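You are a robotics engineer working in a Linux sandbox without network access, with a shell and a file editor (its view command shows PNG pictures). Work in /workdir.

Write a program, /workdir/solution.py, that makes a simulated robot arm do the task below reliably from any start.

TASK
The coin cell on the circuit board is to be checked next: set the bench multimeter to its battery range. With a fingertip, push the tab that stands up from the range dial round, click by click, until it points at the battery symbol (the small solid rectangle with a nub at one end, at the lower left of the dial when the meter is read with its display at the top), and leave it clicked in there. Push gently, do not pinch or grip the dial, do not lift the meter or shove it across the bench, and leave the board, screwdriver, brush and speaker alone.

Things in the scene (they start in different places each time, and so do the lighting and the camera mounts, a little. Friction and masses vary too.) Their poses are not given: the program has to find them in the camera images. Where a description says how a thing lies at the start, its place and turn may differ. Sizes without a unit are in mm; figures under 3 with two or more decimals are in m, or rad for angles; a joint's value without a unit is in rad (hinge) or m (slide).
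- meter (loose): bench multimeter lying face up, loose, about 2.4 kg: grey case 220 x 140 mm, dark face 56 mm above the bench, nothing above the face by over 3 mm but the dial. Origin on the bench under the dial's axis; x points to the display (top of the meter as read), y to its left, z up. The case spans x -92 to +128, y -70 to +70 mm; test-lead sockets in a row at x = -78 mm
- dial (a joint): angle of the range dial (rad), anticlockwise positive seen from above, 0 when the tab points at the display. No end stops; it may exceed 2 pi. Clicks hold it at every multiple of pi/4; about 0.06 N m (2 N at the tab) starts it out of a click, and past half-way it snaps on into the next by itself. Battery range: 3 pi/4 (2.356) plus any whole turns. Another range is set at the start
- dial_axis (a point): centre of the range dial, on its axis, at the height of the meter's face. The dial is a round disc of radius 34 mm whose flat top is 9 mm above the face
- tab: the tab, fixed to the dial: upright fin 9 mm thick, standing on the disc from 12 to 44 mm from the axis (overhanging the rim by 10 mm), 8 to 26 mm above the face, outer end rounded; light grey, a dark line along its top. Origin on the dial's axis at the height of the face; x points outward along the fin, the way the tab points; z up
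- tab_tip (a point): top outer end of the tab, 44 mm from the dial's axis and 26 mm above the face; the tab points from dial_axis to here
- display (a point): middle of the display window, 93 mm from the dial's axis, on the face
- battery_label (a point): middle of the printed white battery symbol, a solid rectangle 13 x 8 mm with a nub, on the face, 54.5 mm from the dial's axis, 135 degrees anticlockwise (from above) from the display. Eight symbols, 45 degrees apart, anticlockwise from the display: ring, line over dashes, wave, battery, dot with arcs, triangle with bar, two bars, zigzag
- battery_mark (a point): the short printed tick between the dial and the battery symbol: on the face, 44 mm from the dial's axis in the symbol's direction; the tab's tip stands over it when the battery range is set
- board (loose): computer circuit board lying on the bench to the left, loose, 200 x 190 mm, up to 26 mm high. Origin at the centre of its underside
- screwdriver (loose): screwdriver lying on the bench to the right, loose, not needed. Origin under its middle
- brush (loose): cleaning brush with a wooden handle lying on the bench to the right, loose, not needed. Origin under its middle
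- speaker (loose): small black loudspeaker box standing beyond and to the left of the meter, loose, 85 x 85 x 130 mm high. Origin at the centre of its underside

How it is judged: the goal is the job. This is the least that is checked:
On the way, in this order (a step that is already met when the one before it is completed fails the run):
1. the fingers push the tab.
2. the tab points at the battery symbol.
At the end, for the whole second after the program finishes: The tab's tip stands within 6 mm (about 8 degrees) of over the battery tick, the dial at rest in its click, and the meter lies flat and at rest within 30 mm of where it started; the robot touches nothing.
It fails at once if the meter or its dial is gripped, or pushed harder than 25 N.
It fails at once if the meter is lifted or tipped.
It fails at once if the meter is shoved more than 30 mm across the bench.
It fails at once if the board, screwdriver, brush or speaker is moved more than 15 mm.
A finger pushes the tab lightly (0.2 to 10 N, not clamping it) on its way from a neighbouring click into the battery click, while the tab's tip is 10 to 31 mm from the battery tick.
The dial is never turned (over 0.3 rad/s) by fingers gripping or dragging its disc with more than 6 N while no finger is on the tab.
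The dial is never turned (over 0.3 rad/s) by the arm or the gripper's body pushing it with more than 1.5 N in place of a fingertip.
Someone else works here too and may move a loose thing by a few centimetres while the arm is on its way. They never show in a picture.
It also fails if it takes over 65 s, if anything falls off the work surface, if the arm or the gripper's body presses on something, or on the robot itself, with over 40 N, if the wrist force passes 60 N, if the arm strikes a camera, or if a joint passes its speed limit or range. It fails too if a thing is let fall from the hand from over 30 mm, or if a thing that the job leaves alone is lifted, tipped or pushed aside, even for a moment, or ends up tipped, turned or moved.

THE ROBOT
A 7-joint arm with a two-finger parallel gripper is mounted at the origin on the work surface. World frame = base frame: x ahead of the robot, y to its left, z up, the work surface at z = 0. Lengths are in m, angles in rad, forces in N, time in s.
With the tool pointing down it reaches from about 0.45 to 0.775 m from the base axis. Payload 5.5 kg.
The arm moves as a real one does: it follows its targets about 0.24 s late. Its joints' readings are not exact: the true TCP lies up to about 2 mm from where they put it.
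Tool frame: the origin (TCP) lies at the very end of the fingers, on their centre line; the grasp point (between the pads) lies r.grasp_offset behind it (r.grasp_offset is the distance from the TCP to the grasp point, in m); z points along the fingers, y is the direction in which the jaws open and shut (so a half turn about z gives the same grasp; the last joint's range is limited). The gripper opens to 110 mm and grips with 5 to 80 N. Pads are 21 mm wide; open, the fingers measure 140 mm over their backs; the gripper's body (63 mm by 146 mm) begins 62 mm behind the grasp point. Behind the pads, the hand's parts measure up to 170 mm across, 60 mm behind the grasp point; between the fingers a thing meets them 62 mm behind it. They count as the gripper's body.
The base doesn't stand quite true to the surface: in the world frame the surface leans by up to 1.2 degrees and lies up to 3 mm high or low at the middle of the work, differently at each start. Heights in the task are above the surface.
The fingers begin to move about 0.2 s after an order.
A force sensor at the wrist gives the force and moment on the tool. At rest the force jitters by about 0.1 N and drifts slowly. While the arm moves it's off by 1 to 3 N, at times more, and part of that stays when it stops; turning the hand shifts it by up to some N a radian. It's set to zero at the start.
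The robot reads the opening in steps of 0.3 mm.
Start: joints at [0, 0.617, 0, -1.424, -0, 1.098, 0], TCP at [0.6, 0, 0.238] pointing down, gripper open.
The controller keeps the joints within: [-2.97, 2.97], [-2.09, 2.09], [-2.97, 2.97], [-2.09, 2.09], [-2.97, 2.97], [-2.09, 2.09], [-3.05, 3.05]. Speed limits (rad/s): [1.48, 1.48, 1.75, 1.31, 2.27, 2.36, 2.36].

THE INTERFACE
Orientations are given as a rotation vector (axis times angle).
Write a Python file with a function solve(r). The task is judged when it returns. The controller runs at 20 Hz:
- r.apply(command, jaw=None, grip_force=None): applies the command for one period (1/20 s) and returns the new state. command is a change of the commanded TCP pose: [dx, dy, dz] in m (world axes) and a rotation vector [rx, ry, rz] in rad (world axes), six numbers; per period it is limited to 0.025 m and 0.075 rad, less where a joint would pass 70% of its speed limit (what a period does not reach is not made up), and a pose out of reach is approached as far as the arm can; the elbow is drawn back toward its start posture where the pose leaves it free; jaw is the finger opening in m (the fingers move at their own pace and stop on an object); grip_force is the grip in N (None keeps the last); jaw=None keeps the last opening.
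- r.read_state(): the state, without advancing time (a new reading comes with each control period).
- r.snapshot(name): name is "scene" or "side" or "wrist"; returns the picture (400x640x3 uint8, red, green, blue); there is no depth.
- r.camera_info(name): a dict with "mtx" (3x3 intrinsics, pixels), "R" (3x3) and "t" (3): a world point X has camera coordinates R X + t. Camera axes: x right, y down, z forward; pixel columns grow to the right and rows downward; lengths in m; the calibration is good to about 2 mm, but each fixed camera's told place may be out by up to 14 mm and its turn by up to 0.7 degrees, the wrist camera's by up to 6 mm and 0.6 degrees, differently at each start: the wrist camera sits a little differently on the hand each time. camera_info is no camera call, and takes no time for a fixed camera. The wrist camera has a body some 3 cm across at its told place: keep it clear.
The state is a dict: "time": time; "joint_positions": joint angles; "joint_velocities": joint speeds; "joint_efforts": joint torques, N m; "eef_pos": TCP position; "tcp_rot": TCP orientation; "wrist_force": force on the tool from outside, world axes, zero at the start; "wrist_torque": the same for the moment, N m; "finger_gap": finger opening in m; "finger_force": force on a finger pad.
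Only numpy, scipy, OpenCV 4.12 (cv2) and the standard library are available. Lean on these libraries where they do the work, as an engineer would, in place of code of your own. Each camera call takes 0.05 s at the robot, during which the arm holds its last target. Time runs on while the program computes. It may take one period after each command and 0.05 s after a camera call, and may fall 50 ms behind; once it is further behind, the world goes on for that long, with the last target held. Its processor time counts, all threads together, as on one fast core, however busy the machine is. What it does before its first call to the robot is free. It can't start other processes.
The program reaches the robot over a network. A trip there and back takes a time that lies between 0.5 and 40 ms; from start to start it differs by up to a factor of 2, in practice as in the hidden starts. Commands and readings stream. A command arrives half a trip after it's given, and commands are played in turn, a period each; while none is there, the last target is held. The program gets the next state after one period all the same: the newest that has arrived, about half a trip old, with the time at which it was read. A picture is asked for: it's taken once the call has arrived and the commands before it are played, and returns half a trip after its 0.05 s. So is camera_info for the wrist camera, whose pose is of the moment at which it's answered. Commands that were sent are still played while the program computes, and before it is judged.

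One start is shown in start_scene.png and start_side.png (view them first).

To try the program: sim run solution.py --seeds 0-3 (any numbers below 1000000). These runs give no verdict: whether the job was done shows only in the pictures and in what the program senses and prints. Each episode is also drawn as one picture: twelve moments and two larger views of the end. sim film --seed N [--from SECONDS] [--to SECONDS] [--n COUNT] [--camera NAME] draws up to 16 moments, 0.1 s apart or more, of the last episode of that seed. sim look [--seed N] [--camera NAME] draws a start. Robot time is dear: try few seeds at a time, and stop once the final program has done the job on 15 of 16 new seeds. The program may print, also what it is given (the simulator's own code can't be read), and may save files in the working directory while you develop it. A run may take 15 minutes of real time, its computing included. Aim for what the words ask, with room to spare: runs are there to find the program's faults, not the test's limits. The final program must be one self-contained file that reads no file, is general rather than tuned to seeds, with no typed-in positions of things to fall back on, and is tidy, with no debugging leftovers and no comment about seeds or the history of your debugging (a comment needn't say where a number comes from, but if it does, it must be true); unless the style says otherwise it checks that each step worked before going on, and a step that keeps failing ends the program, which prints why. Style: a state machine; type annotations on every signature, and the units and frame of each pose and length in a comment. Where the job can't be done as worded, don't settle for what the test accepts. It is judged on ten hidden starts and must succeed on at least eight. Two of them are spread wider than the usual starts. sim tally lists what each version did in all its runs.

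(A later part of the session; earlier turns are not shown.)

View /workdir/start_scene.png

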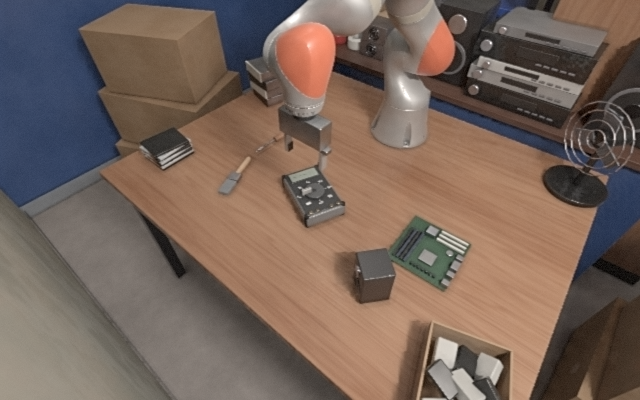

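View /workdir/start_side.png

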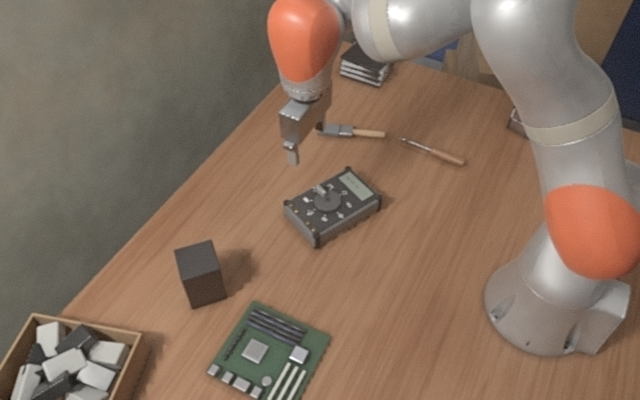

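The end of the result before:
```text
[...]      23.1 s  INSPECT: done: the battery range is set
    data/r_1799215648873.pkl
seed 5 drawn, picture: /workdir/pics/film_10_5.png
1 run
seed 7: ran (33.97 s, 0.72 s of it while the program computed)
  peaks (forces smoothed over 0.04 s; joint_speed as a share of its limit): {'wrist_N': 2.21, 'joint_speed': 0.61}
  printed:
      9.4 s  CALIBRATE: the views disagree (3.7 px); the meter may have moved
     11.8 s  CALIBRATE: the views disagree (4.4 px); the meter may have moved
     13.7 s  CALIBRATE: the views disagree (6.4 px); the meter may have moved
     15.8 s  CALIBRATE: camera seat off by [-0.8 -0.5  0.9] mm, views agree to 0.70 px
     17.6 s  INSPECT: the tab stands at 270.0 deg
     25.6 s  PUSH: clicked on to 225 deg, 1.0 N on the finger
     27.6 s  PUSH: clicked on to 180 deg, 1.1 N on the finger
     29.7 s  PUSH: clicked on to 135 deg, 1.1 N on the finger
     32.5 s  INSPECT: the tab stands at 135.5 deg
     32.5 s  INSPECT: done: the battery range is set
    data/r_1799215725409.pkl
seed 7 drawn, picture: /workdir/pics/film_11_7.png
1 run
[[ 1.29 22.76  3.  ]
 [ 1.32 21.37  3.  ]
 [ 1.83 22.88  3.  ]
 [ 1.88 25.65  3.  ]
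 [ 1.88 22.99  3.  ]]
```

```bash
cd /workdir; sed -n '1,70p;/^# -* the job/,$p' solution.py; awk 'length>120' solution.py; sim run solution.py --seeds 100-107
```

```text
"""Set the bench multimeter to its battery range by pushing the dial's tab with a fingertip.

The wrist camera finds the meter by its printed face. A few views from different sides calibrate
the camera's seat on the hand. With the jaws shut, the back of one finger then pushes the tab round
one click at a time, the hand turning with the dial. Each click is confirmed by touch, as the finger
can hide the tab from the camera; the range is read from a picture before and after the pushing.

Frames (lengths in m and angles in rad, unless a name or comment says mm):
  world   the robot's base: x ahead, y left, z up
  tool    origin at the fingertips (TCP), z along the fingers, y along the jaws' travel
  camera  the wrist camera: x right, y down, z forward
  face    origin on the dial's axis in the meter's face, x to the display, y to its left, z up
A pose named a_from_b is a 4x4 matrix that takes coordinates in frame b to frame a.
"""
from __future__ import annotations

from dataclasses import dataclass
from enum import Enum, auto
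from typing import Any, Callable

import cv2
import numpy as np
from scipy.ndimage import map_coordinates
from scipy.optimize import least_squares
from scipy.spatial.transform import Rotation

Array = np.ndarray

# ---- The meter ----
MM = 1e-3
FACE_HEIGHT = 0.056          # m, face above the bench
CLICK = np.pi / 4            # rad between two ranges
BATTERY_CLICK = 3            # clicks anticlockwise from the display
TAB_TOP = 0.026              # m, face z
TAB_HALF_THICKNESS = 0.0045  # m
SYMBOL_RADIUS_MM = 54.5      # from the dial's axis
SOCKETS_MM = [(-78.0, y) for y in (-48.0, -24.0, 24.0, 48.0)]  # face x, y
DISPLAY_MM = (74.0, 112.0, 49.0)                               # face x from, x to, half width in y

# ---- The push ----
FINGER_THICKNESS = 0.015     # m along tool y, from the TCP to a shut finger's back
PUSH_RADIUS = 0.037          # m from the dial's axis to the middle of the finger, along the tab
PUSH_HEIGHT = 0.0165         # m, face z of the fingertips: above the disc, below the tab's top
HOVER_HEIGHT = 0.040         # m, face z of the fingertips: clear of the tab
LEAD_IN = np.radians(12)     # the finger comes down this far behind the tab
STOP_SHORT = np.radians(9)   # a push ends this far before the click; the dial snaps the rest
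PUSH_RATE = 0.5              # rad/s about the dial's axis, mean
LOWER_SPEED = 0.015          # m/s, mean
WRIST_FORCE_LIMIT = 9.0      # N of change in the wrist force that stops a guarded move
TOUCH_FORCE = 0.25           # N on a finger that shows it is on the tab
FINGER_FORCE_LIMIT = 4.0     # N on a finger that stops a guarded move

# ---- The arm ----
PERIOD = 0.05                # s
TRAVEL_SPEED = 0.12          # m/s, mean
TURN_RATE = 0.85             # rad/s, mean
YAW_LIMIT = 2.85             # rad, both about world z and at the last joint
GRIP_FORCE = 10.0            # N, holds the empty jaws shut
TOOL_DOWN = Rotation.from_rotvec([0.0, np.pi, 0.0])  # world orientation of the tool at yaw 0

# ---- Looking ----
LOOK_POINT = np.array([-0.040, 0.021, 0.075])  # m, tool frame: where the dial is in full view
SEARCH_STEPS = [(0.0, 0.0, 0.0), (-0.06, 0.0, 0.08), (0.08, 0.0, 0.08),
                (0.0, 0.12, 0.08), (0.0, -0.12, 0.08)]  # m, world, from the start position
# Calibration views: yaw, lean about world x, lean about world y (rad), extra distance (m).
SURVEY = [(0.0, 0.0, 0.15, 0.08), (-0.9, 0.26, 0.0, 0.0), (0.0, -0.26, 0.0, 0.03), (0.9, 0.0, 0.0, -0.015)]
MAX_SEAT_ERROR = 0.014       # m, a calibration that moves the camera further is not believed
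MIN_MATCH = 0.7              # correlation at which a landmark counts as seen
MAX_PIXEL_ERROR = 1.5        # px, a landmark further than this from the fit disagrees with it
MIN_TAB_CONTRAST = 0.20      # of the tab's dark line against its light top
# ---------------------------------------------------------------- the job

class State(Enum):
    SHUT_JAWS = auto()
    SEARCH = auto()
    CALIBRATE = auto()
    INSPECT = auto()
    HOVER = auto()
    LOWER = auto()
    PUSH = auto()
    LIFT = auto()
    DONE = auto()
    FAILED = auto()


class Job:
    """The state machine. Each step checks its own outcome and returns the next state."""

    LOOSE_SPREAD = np.array([0.01, 0.01, 0.01, 0.03, 0.03, 0.1])      # m, rad: a pose only guessed
    SLID_SPREAD = np.array([0.005, 0.005, 0.001, 0.002, 0.002, 0.05])  # m, rad: known, but it may slide

    def __init__(self, model: FaceModel, robot: Any) -> None:
        self.model = model
        self.arm = Arm(robot)
        self.home = self.arm.hand()
        self.seat = np.eye(4)             # told camera frame from true camera frame
        self.calibrated = False
        self.survey: list[Sighting] = []
        self.world_from_face = np.eye(4)  # set by SEARCH
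        self.stroke = Stroke(1, 0, 0, 0.0)  # set by INSPECT
        self.state = State.SHUT_JAWS
        self.setbacks = {state: 0 for state in State}

    def run(self) -> None:
        """Step through the states until the job is done or given up."""
        steps = {State.SHUT_JAWS: self.shut_jaws, State.SEARCH: self.search, State.CALIBRATE: self.calibrate,
                 State.INSPECT: self.inspect, State.HOVER: self.hover, State.LOWER: self.lower,
                 State.PUSH: self.push, State.LIFT: self.lift}
        while self.state in steps:
            if self.arm.state["time"] > TIME_LIMIT:
                self.state = self.give_up("out of time")
            else:
                self.state = steps[self.state]()
        if self.state is State.FAILED:
            self.rise()

    # ---- steps

    def shut_jaws(self) -> State:
        """Make one fingertip of the two fingers."""
        return State.SEARCH if self.arm.shut_jaws() else self.setback("the jaws did not shut", State.SHUT_JAWS)

    def search(self) -> State:
        """Find the meter from high up."""
        for step in SEARCH_STEPS:
            self.arm.move(self.home + np.r_[step, 0.0, 0.0, 0.0])
            if self.find() is not None:
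                return State.INSPECT if self.calibrated else State.CALIBRATE
        return self.setback("no meter in sight", State.SEARCH)

    def calibrate(self) -> State:
        """Take the next view from another side, until the latest ones tell how the camera sits on the hand."""
        self.arm.move(self.look_pose(*SURVEY[len(self.survey) % len(SURVEY)]))
        sighting = self.find()
        if sighting is None:
            return self.setback("lost sight of the meter", State.SEARCH)
        self.survey.append(sighting)
        if len(self.survey) < len(SURVEY):
            return State.CALIBRATE
        seat, world_from_face, error = fit_seat(self.survey[-len(SURVEY):])
        if error > MAX_PIXEL_ERROR or np.linalg.norm(seat[:3, 3]) > MAX_SEAT_ERROR:
            return self.setback(f"the views disagree ({error:.1f} px); the meter may have moved", State.CALIBRATE)
        self.seat, self.world_from_face, self.calibrated = seat, world_from_face, True
        self.report(f"camera seat off by {np.round(seat[:3, 3] / MM, 1)} mm, views agree to {error:.2f} px")
        return State.INSPECT

    def inspect(self) -> State:
        """Read the range from clear above the meter; finish, or plan the next stroke."""
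        yaw = self.arm.hand()[3]
        retry_turn = -np.sign(yaw) * 0.5 * self.setbacks[State.INSPECT]  # rad, for another angle on the tab
        self.arm.move(self.look_pose(yaw + retry_turn))
        sighting = self.find()
        if sighting is None:
            return self.setback("lost sight of the meter", State.SEARCH)
        angle = read_tab(sighting)
        if angle is None or abs(wrap(angle - round(angle / CLICK) * CLICK)) > ON_CLICK:
            return self.setback("the tab is not seen in a click", State.INSPECT)
        click = round(angle / CLICK) % 8
        self.report(f"the tab stands at {np.degrees(angle):.1f} deg")
        if click == BATTERY_CLICK:
            self.report("done: the battery range is set")
            return State.DONE
        self.stroke = plan_stroke(self.world_from_face, click, self.arm.hand()[3])
        return State.HOVER

    def hover(self) -> State:
        """Bring the fingertip over its place behind the tab, and see that the meter is still there."""
        if not self.arm.move(self.stroke.hand(self.world_from_face, -LEAD_IN, HOVER_HEIGHT)):
            return self.setback("the hand did not arrive", State.LIFT)
        trouble = self.check_meter()
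        return self.setback(trouble, State.LIFT) if trouble else State.LOWER

    def lower(self) -> State:
        """Let the fingertip down beside the tab."""
        goal = self.stroke.hand(self.world_from_face, -LEAD_IN, PUSH_HEIGHT)
        if not self.arm.move(goal, LOWER_SPEED, guarded=True):
            return self.setback("the finger met something on its way down", State.LIFT)
        trouble = self.check_meter()
        return self.setback(trouble, State.LIFT) if trouble else State.PUSH

    def push(self) -> State:
        """Push the tab on by one click."""
        stroke = self.stroke
        here = self.arm.hand()
        start, end = stroke.sense * (here[3] - stroke.yaw), CLICK - STOP_SHORT  # rad of advance
        off_arc = here - stroke.hand(self.world_from_face, start, PUSH_HEIGHT)

        def arc(share: float) -> Array:
            on_arc = stroke.hand(self.world_from_face, start + share * (end - start), PUSH_HEIGHT)
            return on_arc + (1.0 - share) * off_arc

        if not self.arm.follow(arc, (end - start) / PUSH_RATE, guarded=True):
            return self.setback("the push was held up", State.LIFT)
        if self.arm.peak_finger_force < TOUCH_FORCE:
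            return self.setback("the finger did not feel the tab", State.LIFT)
        if self.arm.state["finger_force"] > TOUCH_FORCE:
            return self.setback("the tab did not snap on", State.LIFT)
        self.stroke = Stroke(stroke.sense, (stroke.click + stroke.sense) % 8, stroke.clicks - 1,
                             stroke.yaw + stroke.sense * CLICK)
        trouble = self.check_meter()
        if trouble:
            return self.setback(trouble, State.LIFT)
        self.report(f"clicked on to {self.stroke.click * 45} deg, {self.arm.peak_finger_force:.1f} N on the finger")
        return State.PUSH if self.stroke.clicks else State.LIFT

    def lift(self) -> State:
        """Take the finger straight up, clear of the tab."""
        return State.INSPECT if self.rise() else self.setback("the hand did not come up", State.LIFT)

    # ---- helpers

    def rise(self) -> bool:
        """Go straight up to the hovering height, if below it; True once there."""
        goal = self.arm.hand()
        clear = self.world_from_face[2, 3] + HOVER_HEIGHT  # m, world z
        if goal[2] > clear - 0.002:
            return True
        goal[2] = clear
        return self.arm.move(goal, 3 * LOWER_SPEED)

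    def look_pose(self, yaw: float, lean_x: float = 0.0, lean_y: float = 0.0, further: float = 0.0) -> Array:
        """The hand pose with this yaw and lean (rad, world) that has the dial in full view.

        further draws the hand back along its fingers (m).
        """
        hand = np.array([0.0, 0.0, 0.0, yaw, lean_x, lean_y])
        hand[:3] = self.world_from_face[:3, 3] - Arm.orientation(hand).apply(LOOK_POINT + [0.0, 0.0, further])
        return hand

    def find(self) -> Sighting | None:
        """Take a picture, locate the meter anywhere in it and keep its pose."""
        view = self.arm.look()
        world_from_camera = view.world_from_camera @ self.seat
        guess = np.linalg.inv(world_from_camera) @ guess_face(self.model, view, world_from_camera)
        sighting = sight_face(self.model, view, guess, self.LOOSE_SPREAD, 8)
        if sighting is not None:
            self.world_from_face = world_from_camera @ sighting.camera_from_face
        return sighting

    def check_meter(self) -> str | None:
        """Take a picture and freshen the meter's pose; say what is wrong unless it has stayed put."""
        view = self.arm.look()
        world_from_camera = view.world_from_camera @ self.seat
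        before = self.world_from_face
        sighting = sight_face(self.model, view, np.linalg.inv(world_from_camera) @ before, self.SLID_SPREAD, 5)
        if sighting is None:
            return "the meter is not where it was"
        self.world_from_face = world_from_camera @ sighting.camera_from_face
        shift = np.linalg.norm(self.world_from_face[:3, 3] - before[:3, 3])  # m
        turn = abs(wrap(heading(self.world_from_face) - heading(before)))    # rad
        if shift > MAX_SHIFT or turn > MAX_TURN:
            return f"the meter has moved by {shift / MM:.1f} mm and {np.degrees(turn):.1f} deg"
        return None

    def setback(self, why: str, recovery: State) -> State:
        """Note that this step failed; go on at recovery unless it keeps failing."""
        self.setbacks[self.state] += 1
        if self.setbacks[self.state] >= MAX_SETBACKS:
            return self.give_up(why)
        self.report(why)
        return recovery

    def give_up(self, why: str) -> State:
        """End the job, saying why."""
        self.report(f"giving up: {why}")
        return State.FAILED

    def report(self, text: str) -> None:
        """Print a line of progress."""
        print(f"{self.arm.state['time']:5.1f} s  {self.state.name}: {text}")


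def solve(r: Any) -> None:
    """Set the multimeter's dial to the battery range."""
    Job(FaceModel(), r).run()
seed 100: ran (20.11 s, 0.47 s of it while the program computed)
  peaks (forces smoothed over 0.04 s; joint_speed as a share of its limit): {'wrist_N': 2.21, 'joint_speed': 0.62}
  printed:
      8.6 s  CALIBRATE: camera seat off by [-2.  -4.3 -0.5] mm, views agree to 0.64 px
     10.4 s  INSPECT: the tab stands at 90.0 deg
     16.5 s  PUSH: clicked on to 135 deg, 1.0 N on the finger
     18.7 s  INSPECT: the tab stands at 135.0 deg
     18.7 s  INSPECT: done: the battery range is set
seed 101: ran (25.12 s, 0.53 s of it while the program computed)
  peaks (forces smoothed over 0.04 s; joint_speed as a share of its limit): {'wrist_N': 2.71, 'joint_speed': 0.6}
  printed:
      8.6 s  CALIBRATE: camera seat off by [-3.3 -2.8  0.8] mm, views agree to 0.59 px
     10.3 s  INSPECT: the tab stands at 270.0 deg
     16.3 s  PUSH: clicked on to 225 deg, 1.1 N on the finger
     18.4 s  PUSH: clicked on to 180 deg, 1.2 N on the finger
     20.4 s  PUSH: clicked on to 135 deg, 1.1 N on the finger
     23.7 s  INSPECT: the tab stands at 135.0 deg
     23.7 s  INSPECT: done: the battery range is set
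seed 102: ran (25.75 s, 0.52 s of it while the program computed)
  peaks (forces smoothed over 0.04 s; joint_speed as a share of its limit): {'wrist_N': 2.67, 'joint_speed': 0.63}
  printed:
      8.8 s  CALIBRATE: camera seat off by [-1.3  3.1 -4.5] mm, views agree to 0.72 px
     10.6 s  INSPECT: the tab stands at 0.5 deg
     17.2 s  PUSH: clicked on to 45 deg, 1.0 N on the finger
     19.3 s  PUSH: clicked on to 90 deg, 1.0 N on the finger
     21.4 s  PUSH: clicked on to 135 deg, 1.0 N on the finger
     24.3 s  INSPECT: the tab stands at 134.5 deg
     24.3 s  INSPECT: done: the battery range is set
seed 103: ran (25.45 s, 0.49 s of it while the program computed)
  peaks (forces smoothed over 0.04 s; joint_speed as a share of its limit): {'wrist_N': 2.57, 'joint_speed': 0.66}
  printed:
     10.2 s  CALIBRATE: camera seat off by [-5.5 -2.3 -1.6] mm, views agree to 0.91 px
     11.3 s  INSPECT: the tab stands at 45.0 deg
     19.0 s  PUSH: clicked on to 90 deg, 1.0 N on the finger
     21.1 s  PUSH: clicked on to 135 deg, 1.0 N on the finger
     24.0 s  INSPECT: the tab stands at 135.0 deg
     24.0 s  INSPECT: done: the battery range is set
seed 104: ran (24.57 s, 0.57 s of it while the program computed)
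  peaks (forces smoothed over 0.04 s; joint_speed as a share of its limit): {'wrist_N': 2.3, 'joint_speed': 0.62}
  printed:
      8.9 s  CALIBRATE: camera seat off by [-0.7 -3.8  0.4] mm, views agree to 0.67 px
     10.6 s  INSPECT: the tab stands at 270.5 deg
     16.1 s  PUSH: clicked on to 225 deg, 1.1 N on the finger
     18.2 s  PUSH: clicked on to 180 deg, 1.1 N on the finger
     20.3 s  PUSH: clicked on to 135 deg, 1.0 N on the finger
     23.1 s  INSPECT: the tab stands at 135.0 deg
     23.1 s  INSPECT: done: the battery range is set
seed 105: ran (24.06 s, 0.54 s of it while the program computed)
  peaks (forces smoothed over 0.04 s; joint_speed as a share of its limit): {'wrist_N': 2.27, 'joint_speed': 0.6}
  printed:
      8.4 s  CALIBRATE: camera seat off by [-7.8  0.3  1.2] mm, views agree to 0.59 px
     10.2 s  INSPECT: the tab stands at 270.5 deg
     15.7 s  PUSH: clicked on to 225 deg, 1.1 N on the finger
     17.7 s  PUSH: clicked on to 180 deg, 1.0 N on the finger
     19.8 s  PUSH: clicked on to 135 deg, 1.0 N on the finger
     22.6 s  INSPECT: the tab stands at 135.0 deg
     22.6 s  INSPECT: done: the battery range is set
seed 106: ran (20.33 s, 0.57 s of it while the program computed)
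  peaks (forces smoothed over 0.04 s; joint_speed as a share of its limit): {'wrist_N': 2.57, 'joint_speed': 0.59}
  printed:
      9.2 s  CALIBRATE: camera seat off by [-3.8 -0.9  1.9] mm, views agree to 0.64 px
     10.9 s  INSPECT: the tab stands at 90.0 deg
     16.7 s  PUSH: clicked on to 135 deg, 1.0 N on the finger
     18.9 s  INSPECT: the tab stands at 134.5 deg
     18.9 s  INSPECT: done: the battery range is set
seed 107: ran (26.94 s, 0.54 s of it while the program computed)
  peaks (forces smoothed over 0.04 s; joint_speed as a share of its limit): {'wrist_N': 2.48, 'joint_speed': 0.59}
  printed:
      9.1 s  CALIBRATE: camera seat off by [-4.3 -0.8 -2.1] mm, views agree to 0.59 px
     10.8 s  INSPECT: the tab stands at 315.0 deg
     16.5 s  PUSH: clicked on to 270 deg, 1.1 N on the finger
     18.6 s  PUSH: clicked on to 225 deg, 1.1 N on the finger
     20.6 s  PUSH: clicked on to 180 deg, 1.0 N on the finger
     22.7 s  PUSH: clicked on to 135 deg, 1.0 N on the finger
     25.5 s  INSPECT: the tab stands at 134.5 deg
     25.5 s  INSPECT: done: the battery range is set
seed 100 drawn, picture: /workdir/pics/film_19_100.png
seed 101 drawn, picture: /workdir/pics/film_19_101.png
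seed 102 drawn, picture: /workdir/pics/film_19_102.png
seed 103 drawn, picture: /workdir/pics/film_19_103.png
seed 104 drawn, picture: /workdir/pics/film_19_104.png
seed 105 drawn, picture: /workdir/pics/film_19_105.png
seed 106 drawn, picture: /workdir/pics/film_19_106.png
seed 107 drawn, picture: /workdir/pics/film_19_107.png
8 run
```

```bash
cd /workdir; sim run solution.py --seeds 108-115 | grep -v drawn; python3 - <<'E'
import cv2,glob,numpy as np
ims=[]
for s in range(100,116):
    im=cv2.imread(glob.glob(f'pics/film_*_{s}.png')[0]); t=cv2.resize(im[675:,:600],(400,300),interpolation=cv2.INTER_AREA)
    cv2.putText(t,str(s),(5,40),0,.8,(0,255,255),2); ims.append(t)
cv2.imwrite('m0.png',np.vstack([np.hstack(ims[i:i+4]) for i in range(0,16,4)]))
ims=[]
for s in range(100,116):
    im=cv2.imread(glob.glob(f'pics/film_*_{s}.png')[0]); a,b=im[:225,:300],im[450:675,900:]
    ims.append(np.hstack([a[50:210,60:260],b[50:210,60:260]]))
cv2.imwrite('m1.png',np.vstack([np.hstack(ims[i:i+2]) for i in range(0,16,2)]).repeat(3,0).repeat(3,1)[::2,::2])
E
sim tally
```

View /workdir/m0.png

View /workdir/m1.png

```text
seed 108: ran (22.42 s, 0.55 s of it while the program computed)
  peaks (forces smoothed over 0.04 s; joint_speed as a share of its limit): {'wrist_N': 2.56, 'joint_speed': 0.6}
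  printed:
      8.7 s  CALIBRATE: camera seat off by [-2.8 -3.8 -4.2] mm, views agree to 0.61 px
     10.5 s  INSPECT: the tab stands at 225.5 deg
     16.1 s  PUSH: clicked on to 180 deg, 1.2 N on the finger
     18.1 s  PUSH: clicked on to 135 deg, 1.1 N on the finger
     20.9 s  INSPECT: the tab stands at 135.5 deg
     20.9 s  INSPECT: done: the battery range is set
seed 109: ran (28.04 s, 0.51 s of it while the program computed)
  peaks (forces smoothed over 0.04 s; joint_speed as a share of its limit): {'wrist_N': 2.76, 'joint_speed': 0.63}
  printed:
      9.3 s  CALIBRATE: camera seat off by [-8.3  0.8  0.5] mm, views agree to 0.66 px
     11.0 s  INSPECT: the tab stands at 0.0 deg
     19.5 s  PUSH: clicked on to 45 deg, 1.0 N on the finger
     21.6 s  PUSH: clicked on to 90 deg, 1.0 N on the finger
     23.7 s  PUSH: clicked on to 135 deg, 1.0 N on the finger
     26.6 s  INSPECT: the tab stands at 135.0 deg
     26.6 s  INSPECT: done: the battery range is set
seed 110: ran (23.4 s, 0.48 s of it while the program computed)
  peaks (forces smoothed over 0.04 s; joint_speed as a share of its limit): {'wrist_N': 3.08, 'joint_speed': 0.6}
  printed:
      8.4 s  CALIBRATE: camera seat off by [-2.6 -4.8  1.9] mm, views agree to 0.61 px
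     10.1 s  INSPECT: the tab stands at 224.5 deg
     16.7 s  PUSH: clicked on to 180 deg, 1.0 N on the finger
     18.7 s  PUSH: clicked on to 135 deg, 1.1 N on the finger
     22.0 s  INSPECT: the tab stands at 135.5 deg
     22.0 s  INSPECT: done: the battery range is set
seed 111: ran (25.77 s, 0.6 s of it while the program computed)
  peaks (forces smoothed over 0.04 s; joint_speed as a share of its limit): {'wrist_N': 2.43, 'joint_speed': 0.66}
  printed:
     10.4 s  CALIBRATE: camera seat off by [-3.6 -2.9 -0.1] mm, views agree to 0.92 px
     11.5 s  INSPECT: the tab stands at 45.0 deg
     19.1 s  PUSH: clicked on to 90 deg, 1.0 N on the finger
     21.1 s  PUSH: clicked on to 135 deg, 1.0 N on the finger
     24.3 s  INSPECT: the tab stands at 134.5 deg
     24.3 s  INSPECT: done: the battery range is set
seed 112: ran (19.93 s, 0.53 s of it while the program computed)
  peaks (forces smoothed over 0.04 s; joint_speed as a share of its limit): {'wrist_N': 2.29, 'joint_speed': 0.65}
  printed:
      9.1 s  CALIBRATE: camera seat off by [-6.1  0.1  0.8] mm, views agree to 0.83 px
     10.8 s  INSPECT: the tab stands at 180.5 deg
     16.4 s  PUSH: clicked on to 135 deg, 1.1 N on the finger
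     18.4 s  INSPECT: the tab stands at 135.5 deg
     18.4 s  INSPECT: done: the battery range is set
seed 113: ran (28.46 s, 0.5 s of it while the program computed)
  peaks (forces smoothed over 0.04 s; joint_speed as a share of its limit): {'wrist_N': 2.83, 'joint_speed': 0.62}
  printed:
      8.9 s  CALIBRATE: camera seat off by [-2.2  4.2  1.1] mm, views agree to 0.71 px
     10.7 s  INSPECT: the tab stands at 315.5 deg
     17.6 s  PUSH: clicked on to 270 deg, 1.0 N on the finger
     19.7 s  PUSH: clicked on to 225 deg, 1.0 N on the finger
     21.7 s  PUSH: clicked on to 180 deg, 1.0 N on the finger
     23.8 s  PUSH: clicked on to 135 deg, 1.0 N on the finger
     27.0 s  INSPECT: the tab stands at 134.5 deg
     27.0 s  INSPECT: done: the battery range is set
seed 114: ran (29.52 s, 0.53 s of it while the program computed)
  peaks (forces smoothed over 0.04 s; joint_speed as a share of its limit): {'wrist_N': 2.58, 'joint_speed': 0.6}
  printed:
      9.7 s  CALIBRATE: camera seat off by [-2.7 -2.3 -3.8] mm, views agree to 0.79 px
     11.4 s  INSPECT: the tab stands at 0.5 deg
     20.8 s  PUSH: clicked on to 45 deg, 1.0 N on the finger
     22.8 s  PUSH: clicked on to 90 deg, 1.0 N on the finger
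     24.9 s  PUSH: clicked on to 135 deg, 1.0 N on the finger
     28.1 s  INSPECT: the tab stands at 134.5 deg
     28.1 s  INSPECT: done: the battery range is set
seed 115: ran (21.18 s, 0.59 s of it while the program computed)
  peaks (forces smoothed over 0.04 s; joint_speed as a share of its limit): {'wrist_N': 2.61, 'joint_speed': 0.65}
  printed:
      9.3 s  CALIBRATE: camera seat off by [-3.4  2.5 -5.4] mm, views agree to 0.73 px
     11.1 s  INSPECT: the tab stands at 180.5 deg
     17.7 s  PUSH: clicked on to 135 deg, 1.0 N on the finger
     19.8 s  INSPECT: the tab stands at 135.0 deg
     19.8 s  INSPECT: done: the battery range is set
8 run
version 1, probe.py: 2 runs, on seeds 0-1; peak wrist force 1 N, highest fall 0 mm, largest shift of a thing to be left alone 0 mm
version 2, dev.py: 3 runs, on seeds 0-2; peak wrist force 3 N, highest fall 0 mm, largest shift of a thing to be left alone 0 mm
version 3, dev.py: 4 runs, on seeds 3-6; peak wrist force 2 N, highest fall 0 mm, largest shift of a thing to be left alone 0 mm
version 4, dev.py: 1 runs, on seeds 5; peak wrist force 2 N, highest fall 0 mm, largest shift of a thing to be left alone 0 mm
version 5, dev.py: 1 runs, on seeds 7; peak wrist force 2 N, highest fall 0 mm, largest shift of a thing to be left alone 0 mm
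version 6, solution.py as it stands: 16 runs, on seeds 100-115; peak wrist force 3 N, highest fall 0 mm, largest shift of a thing to be left alone 0 mm
```

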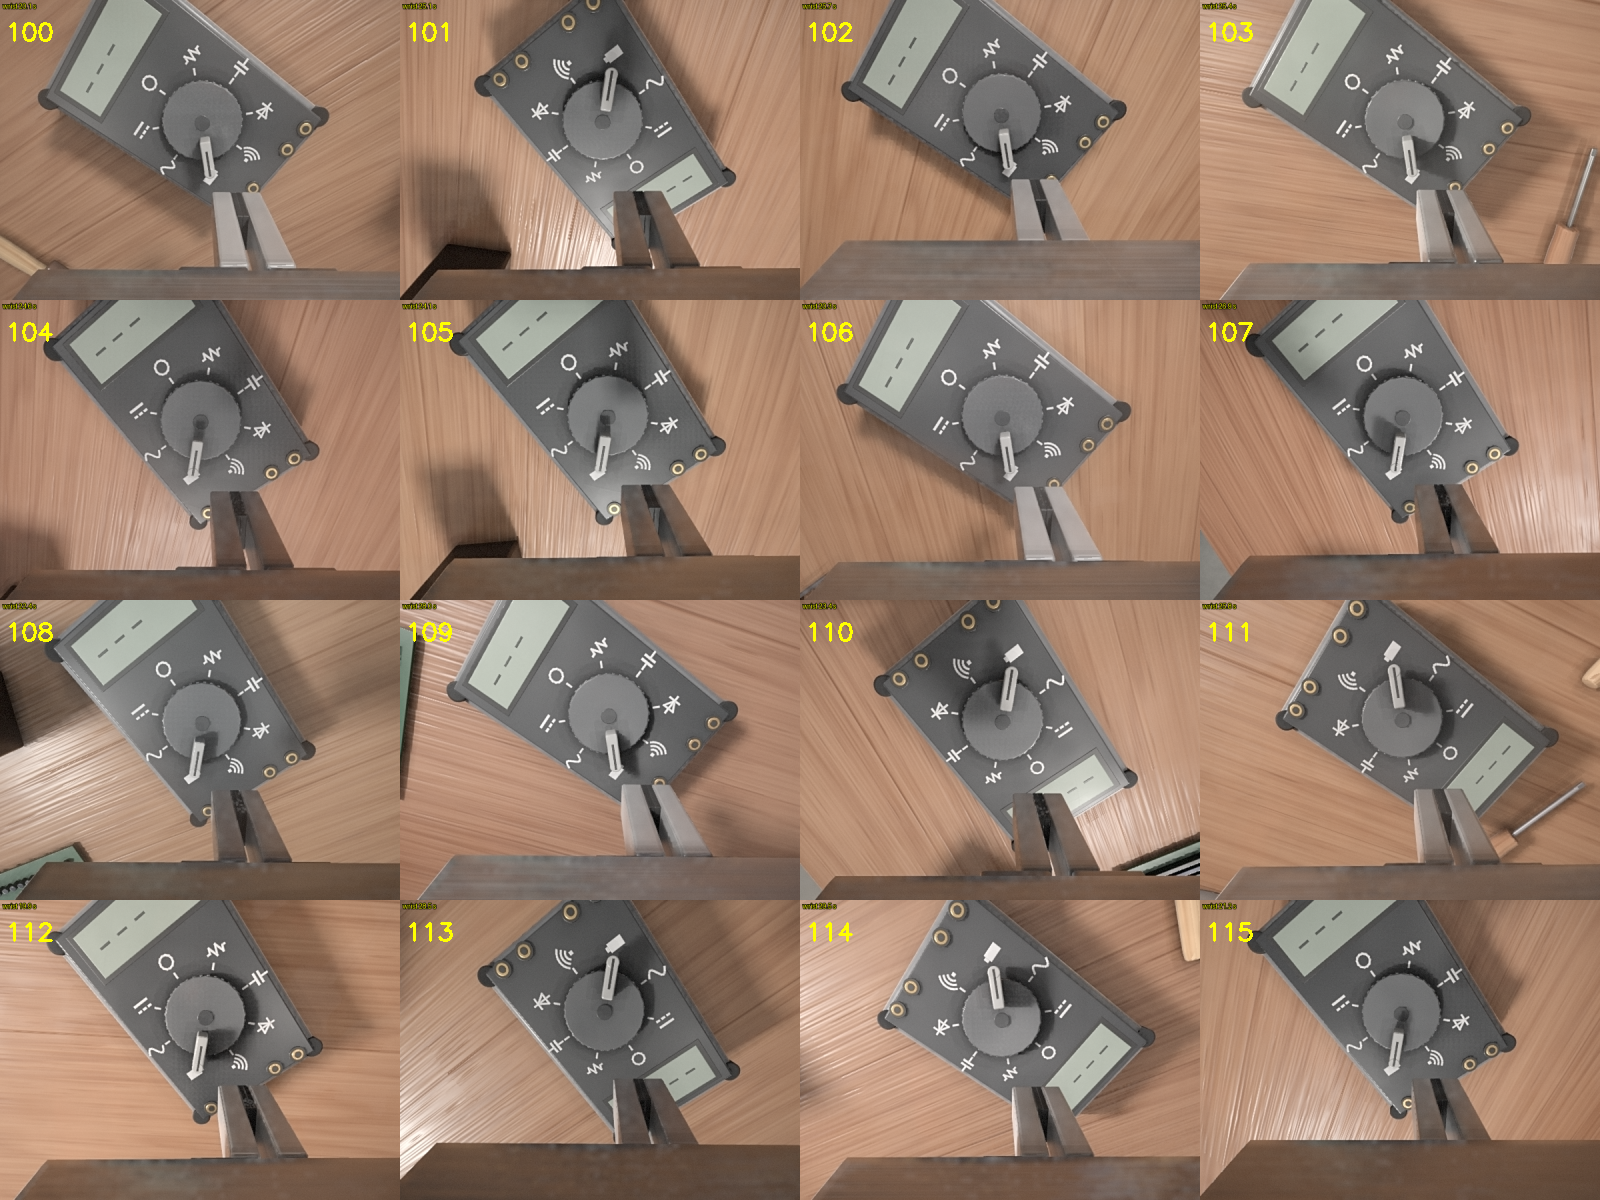

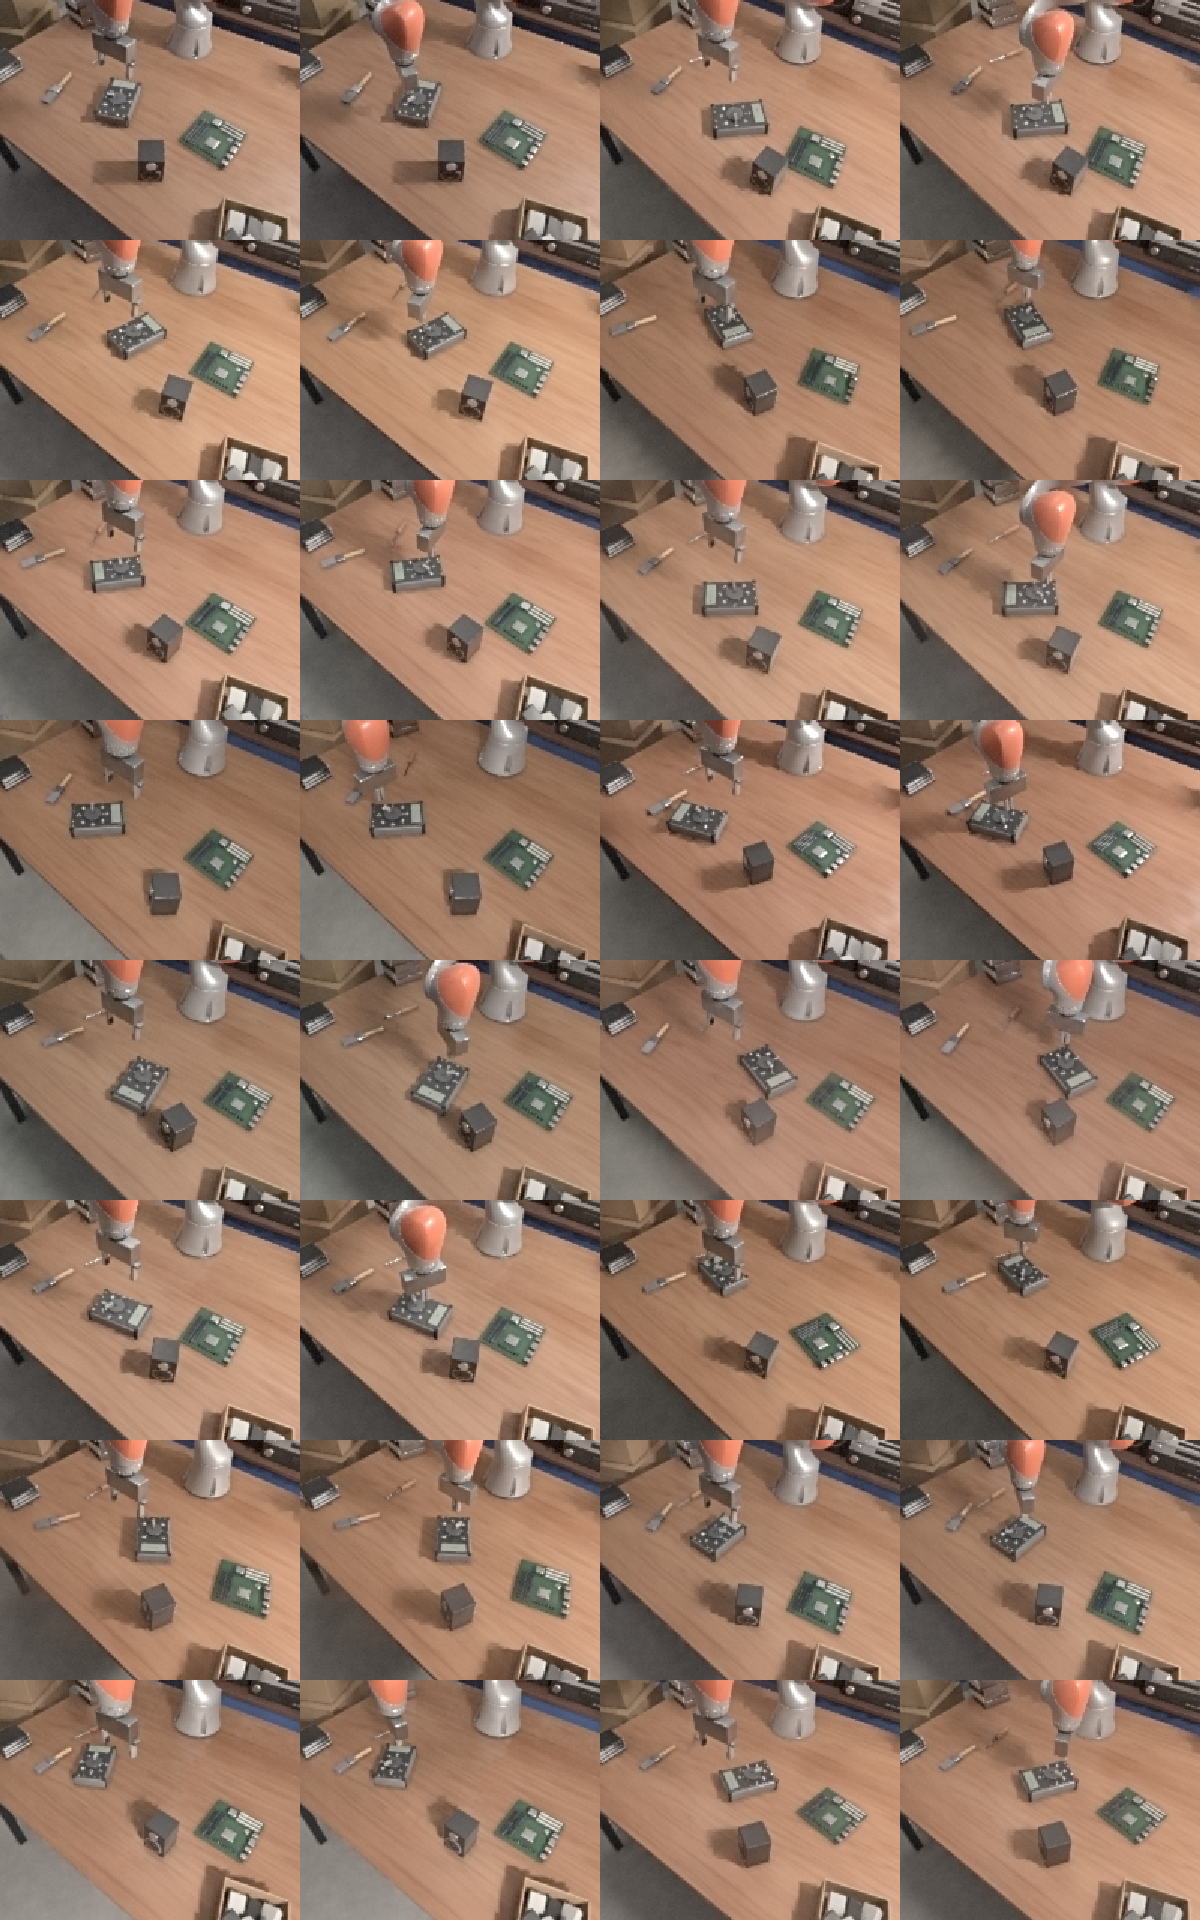

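```bash
cd /workdir; mkdir -p dev && mv data old probe.py mont.py rect?.py off?.py ana.py lens.py m2.py marg.py wrap_*.py dev.py m?.png r?.png tiles.png [0-9]*.png dev/; rm -rf __pycache__; ls; sim tally | tail -1
```

```text
dev
pics
solution.py
start_scene.png
start_side.png
version 6, solution.py as it stands: 16 runs, on seeds 100-115; peak wrist force 3 N, highest fall 0 mm, largest shift of a thing to be left alone 0 mm
```

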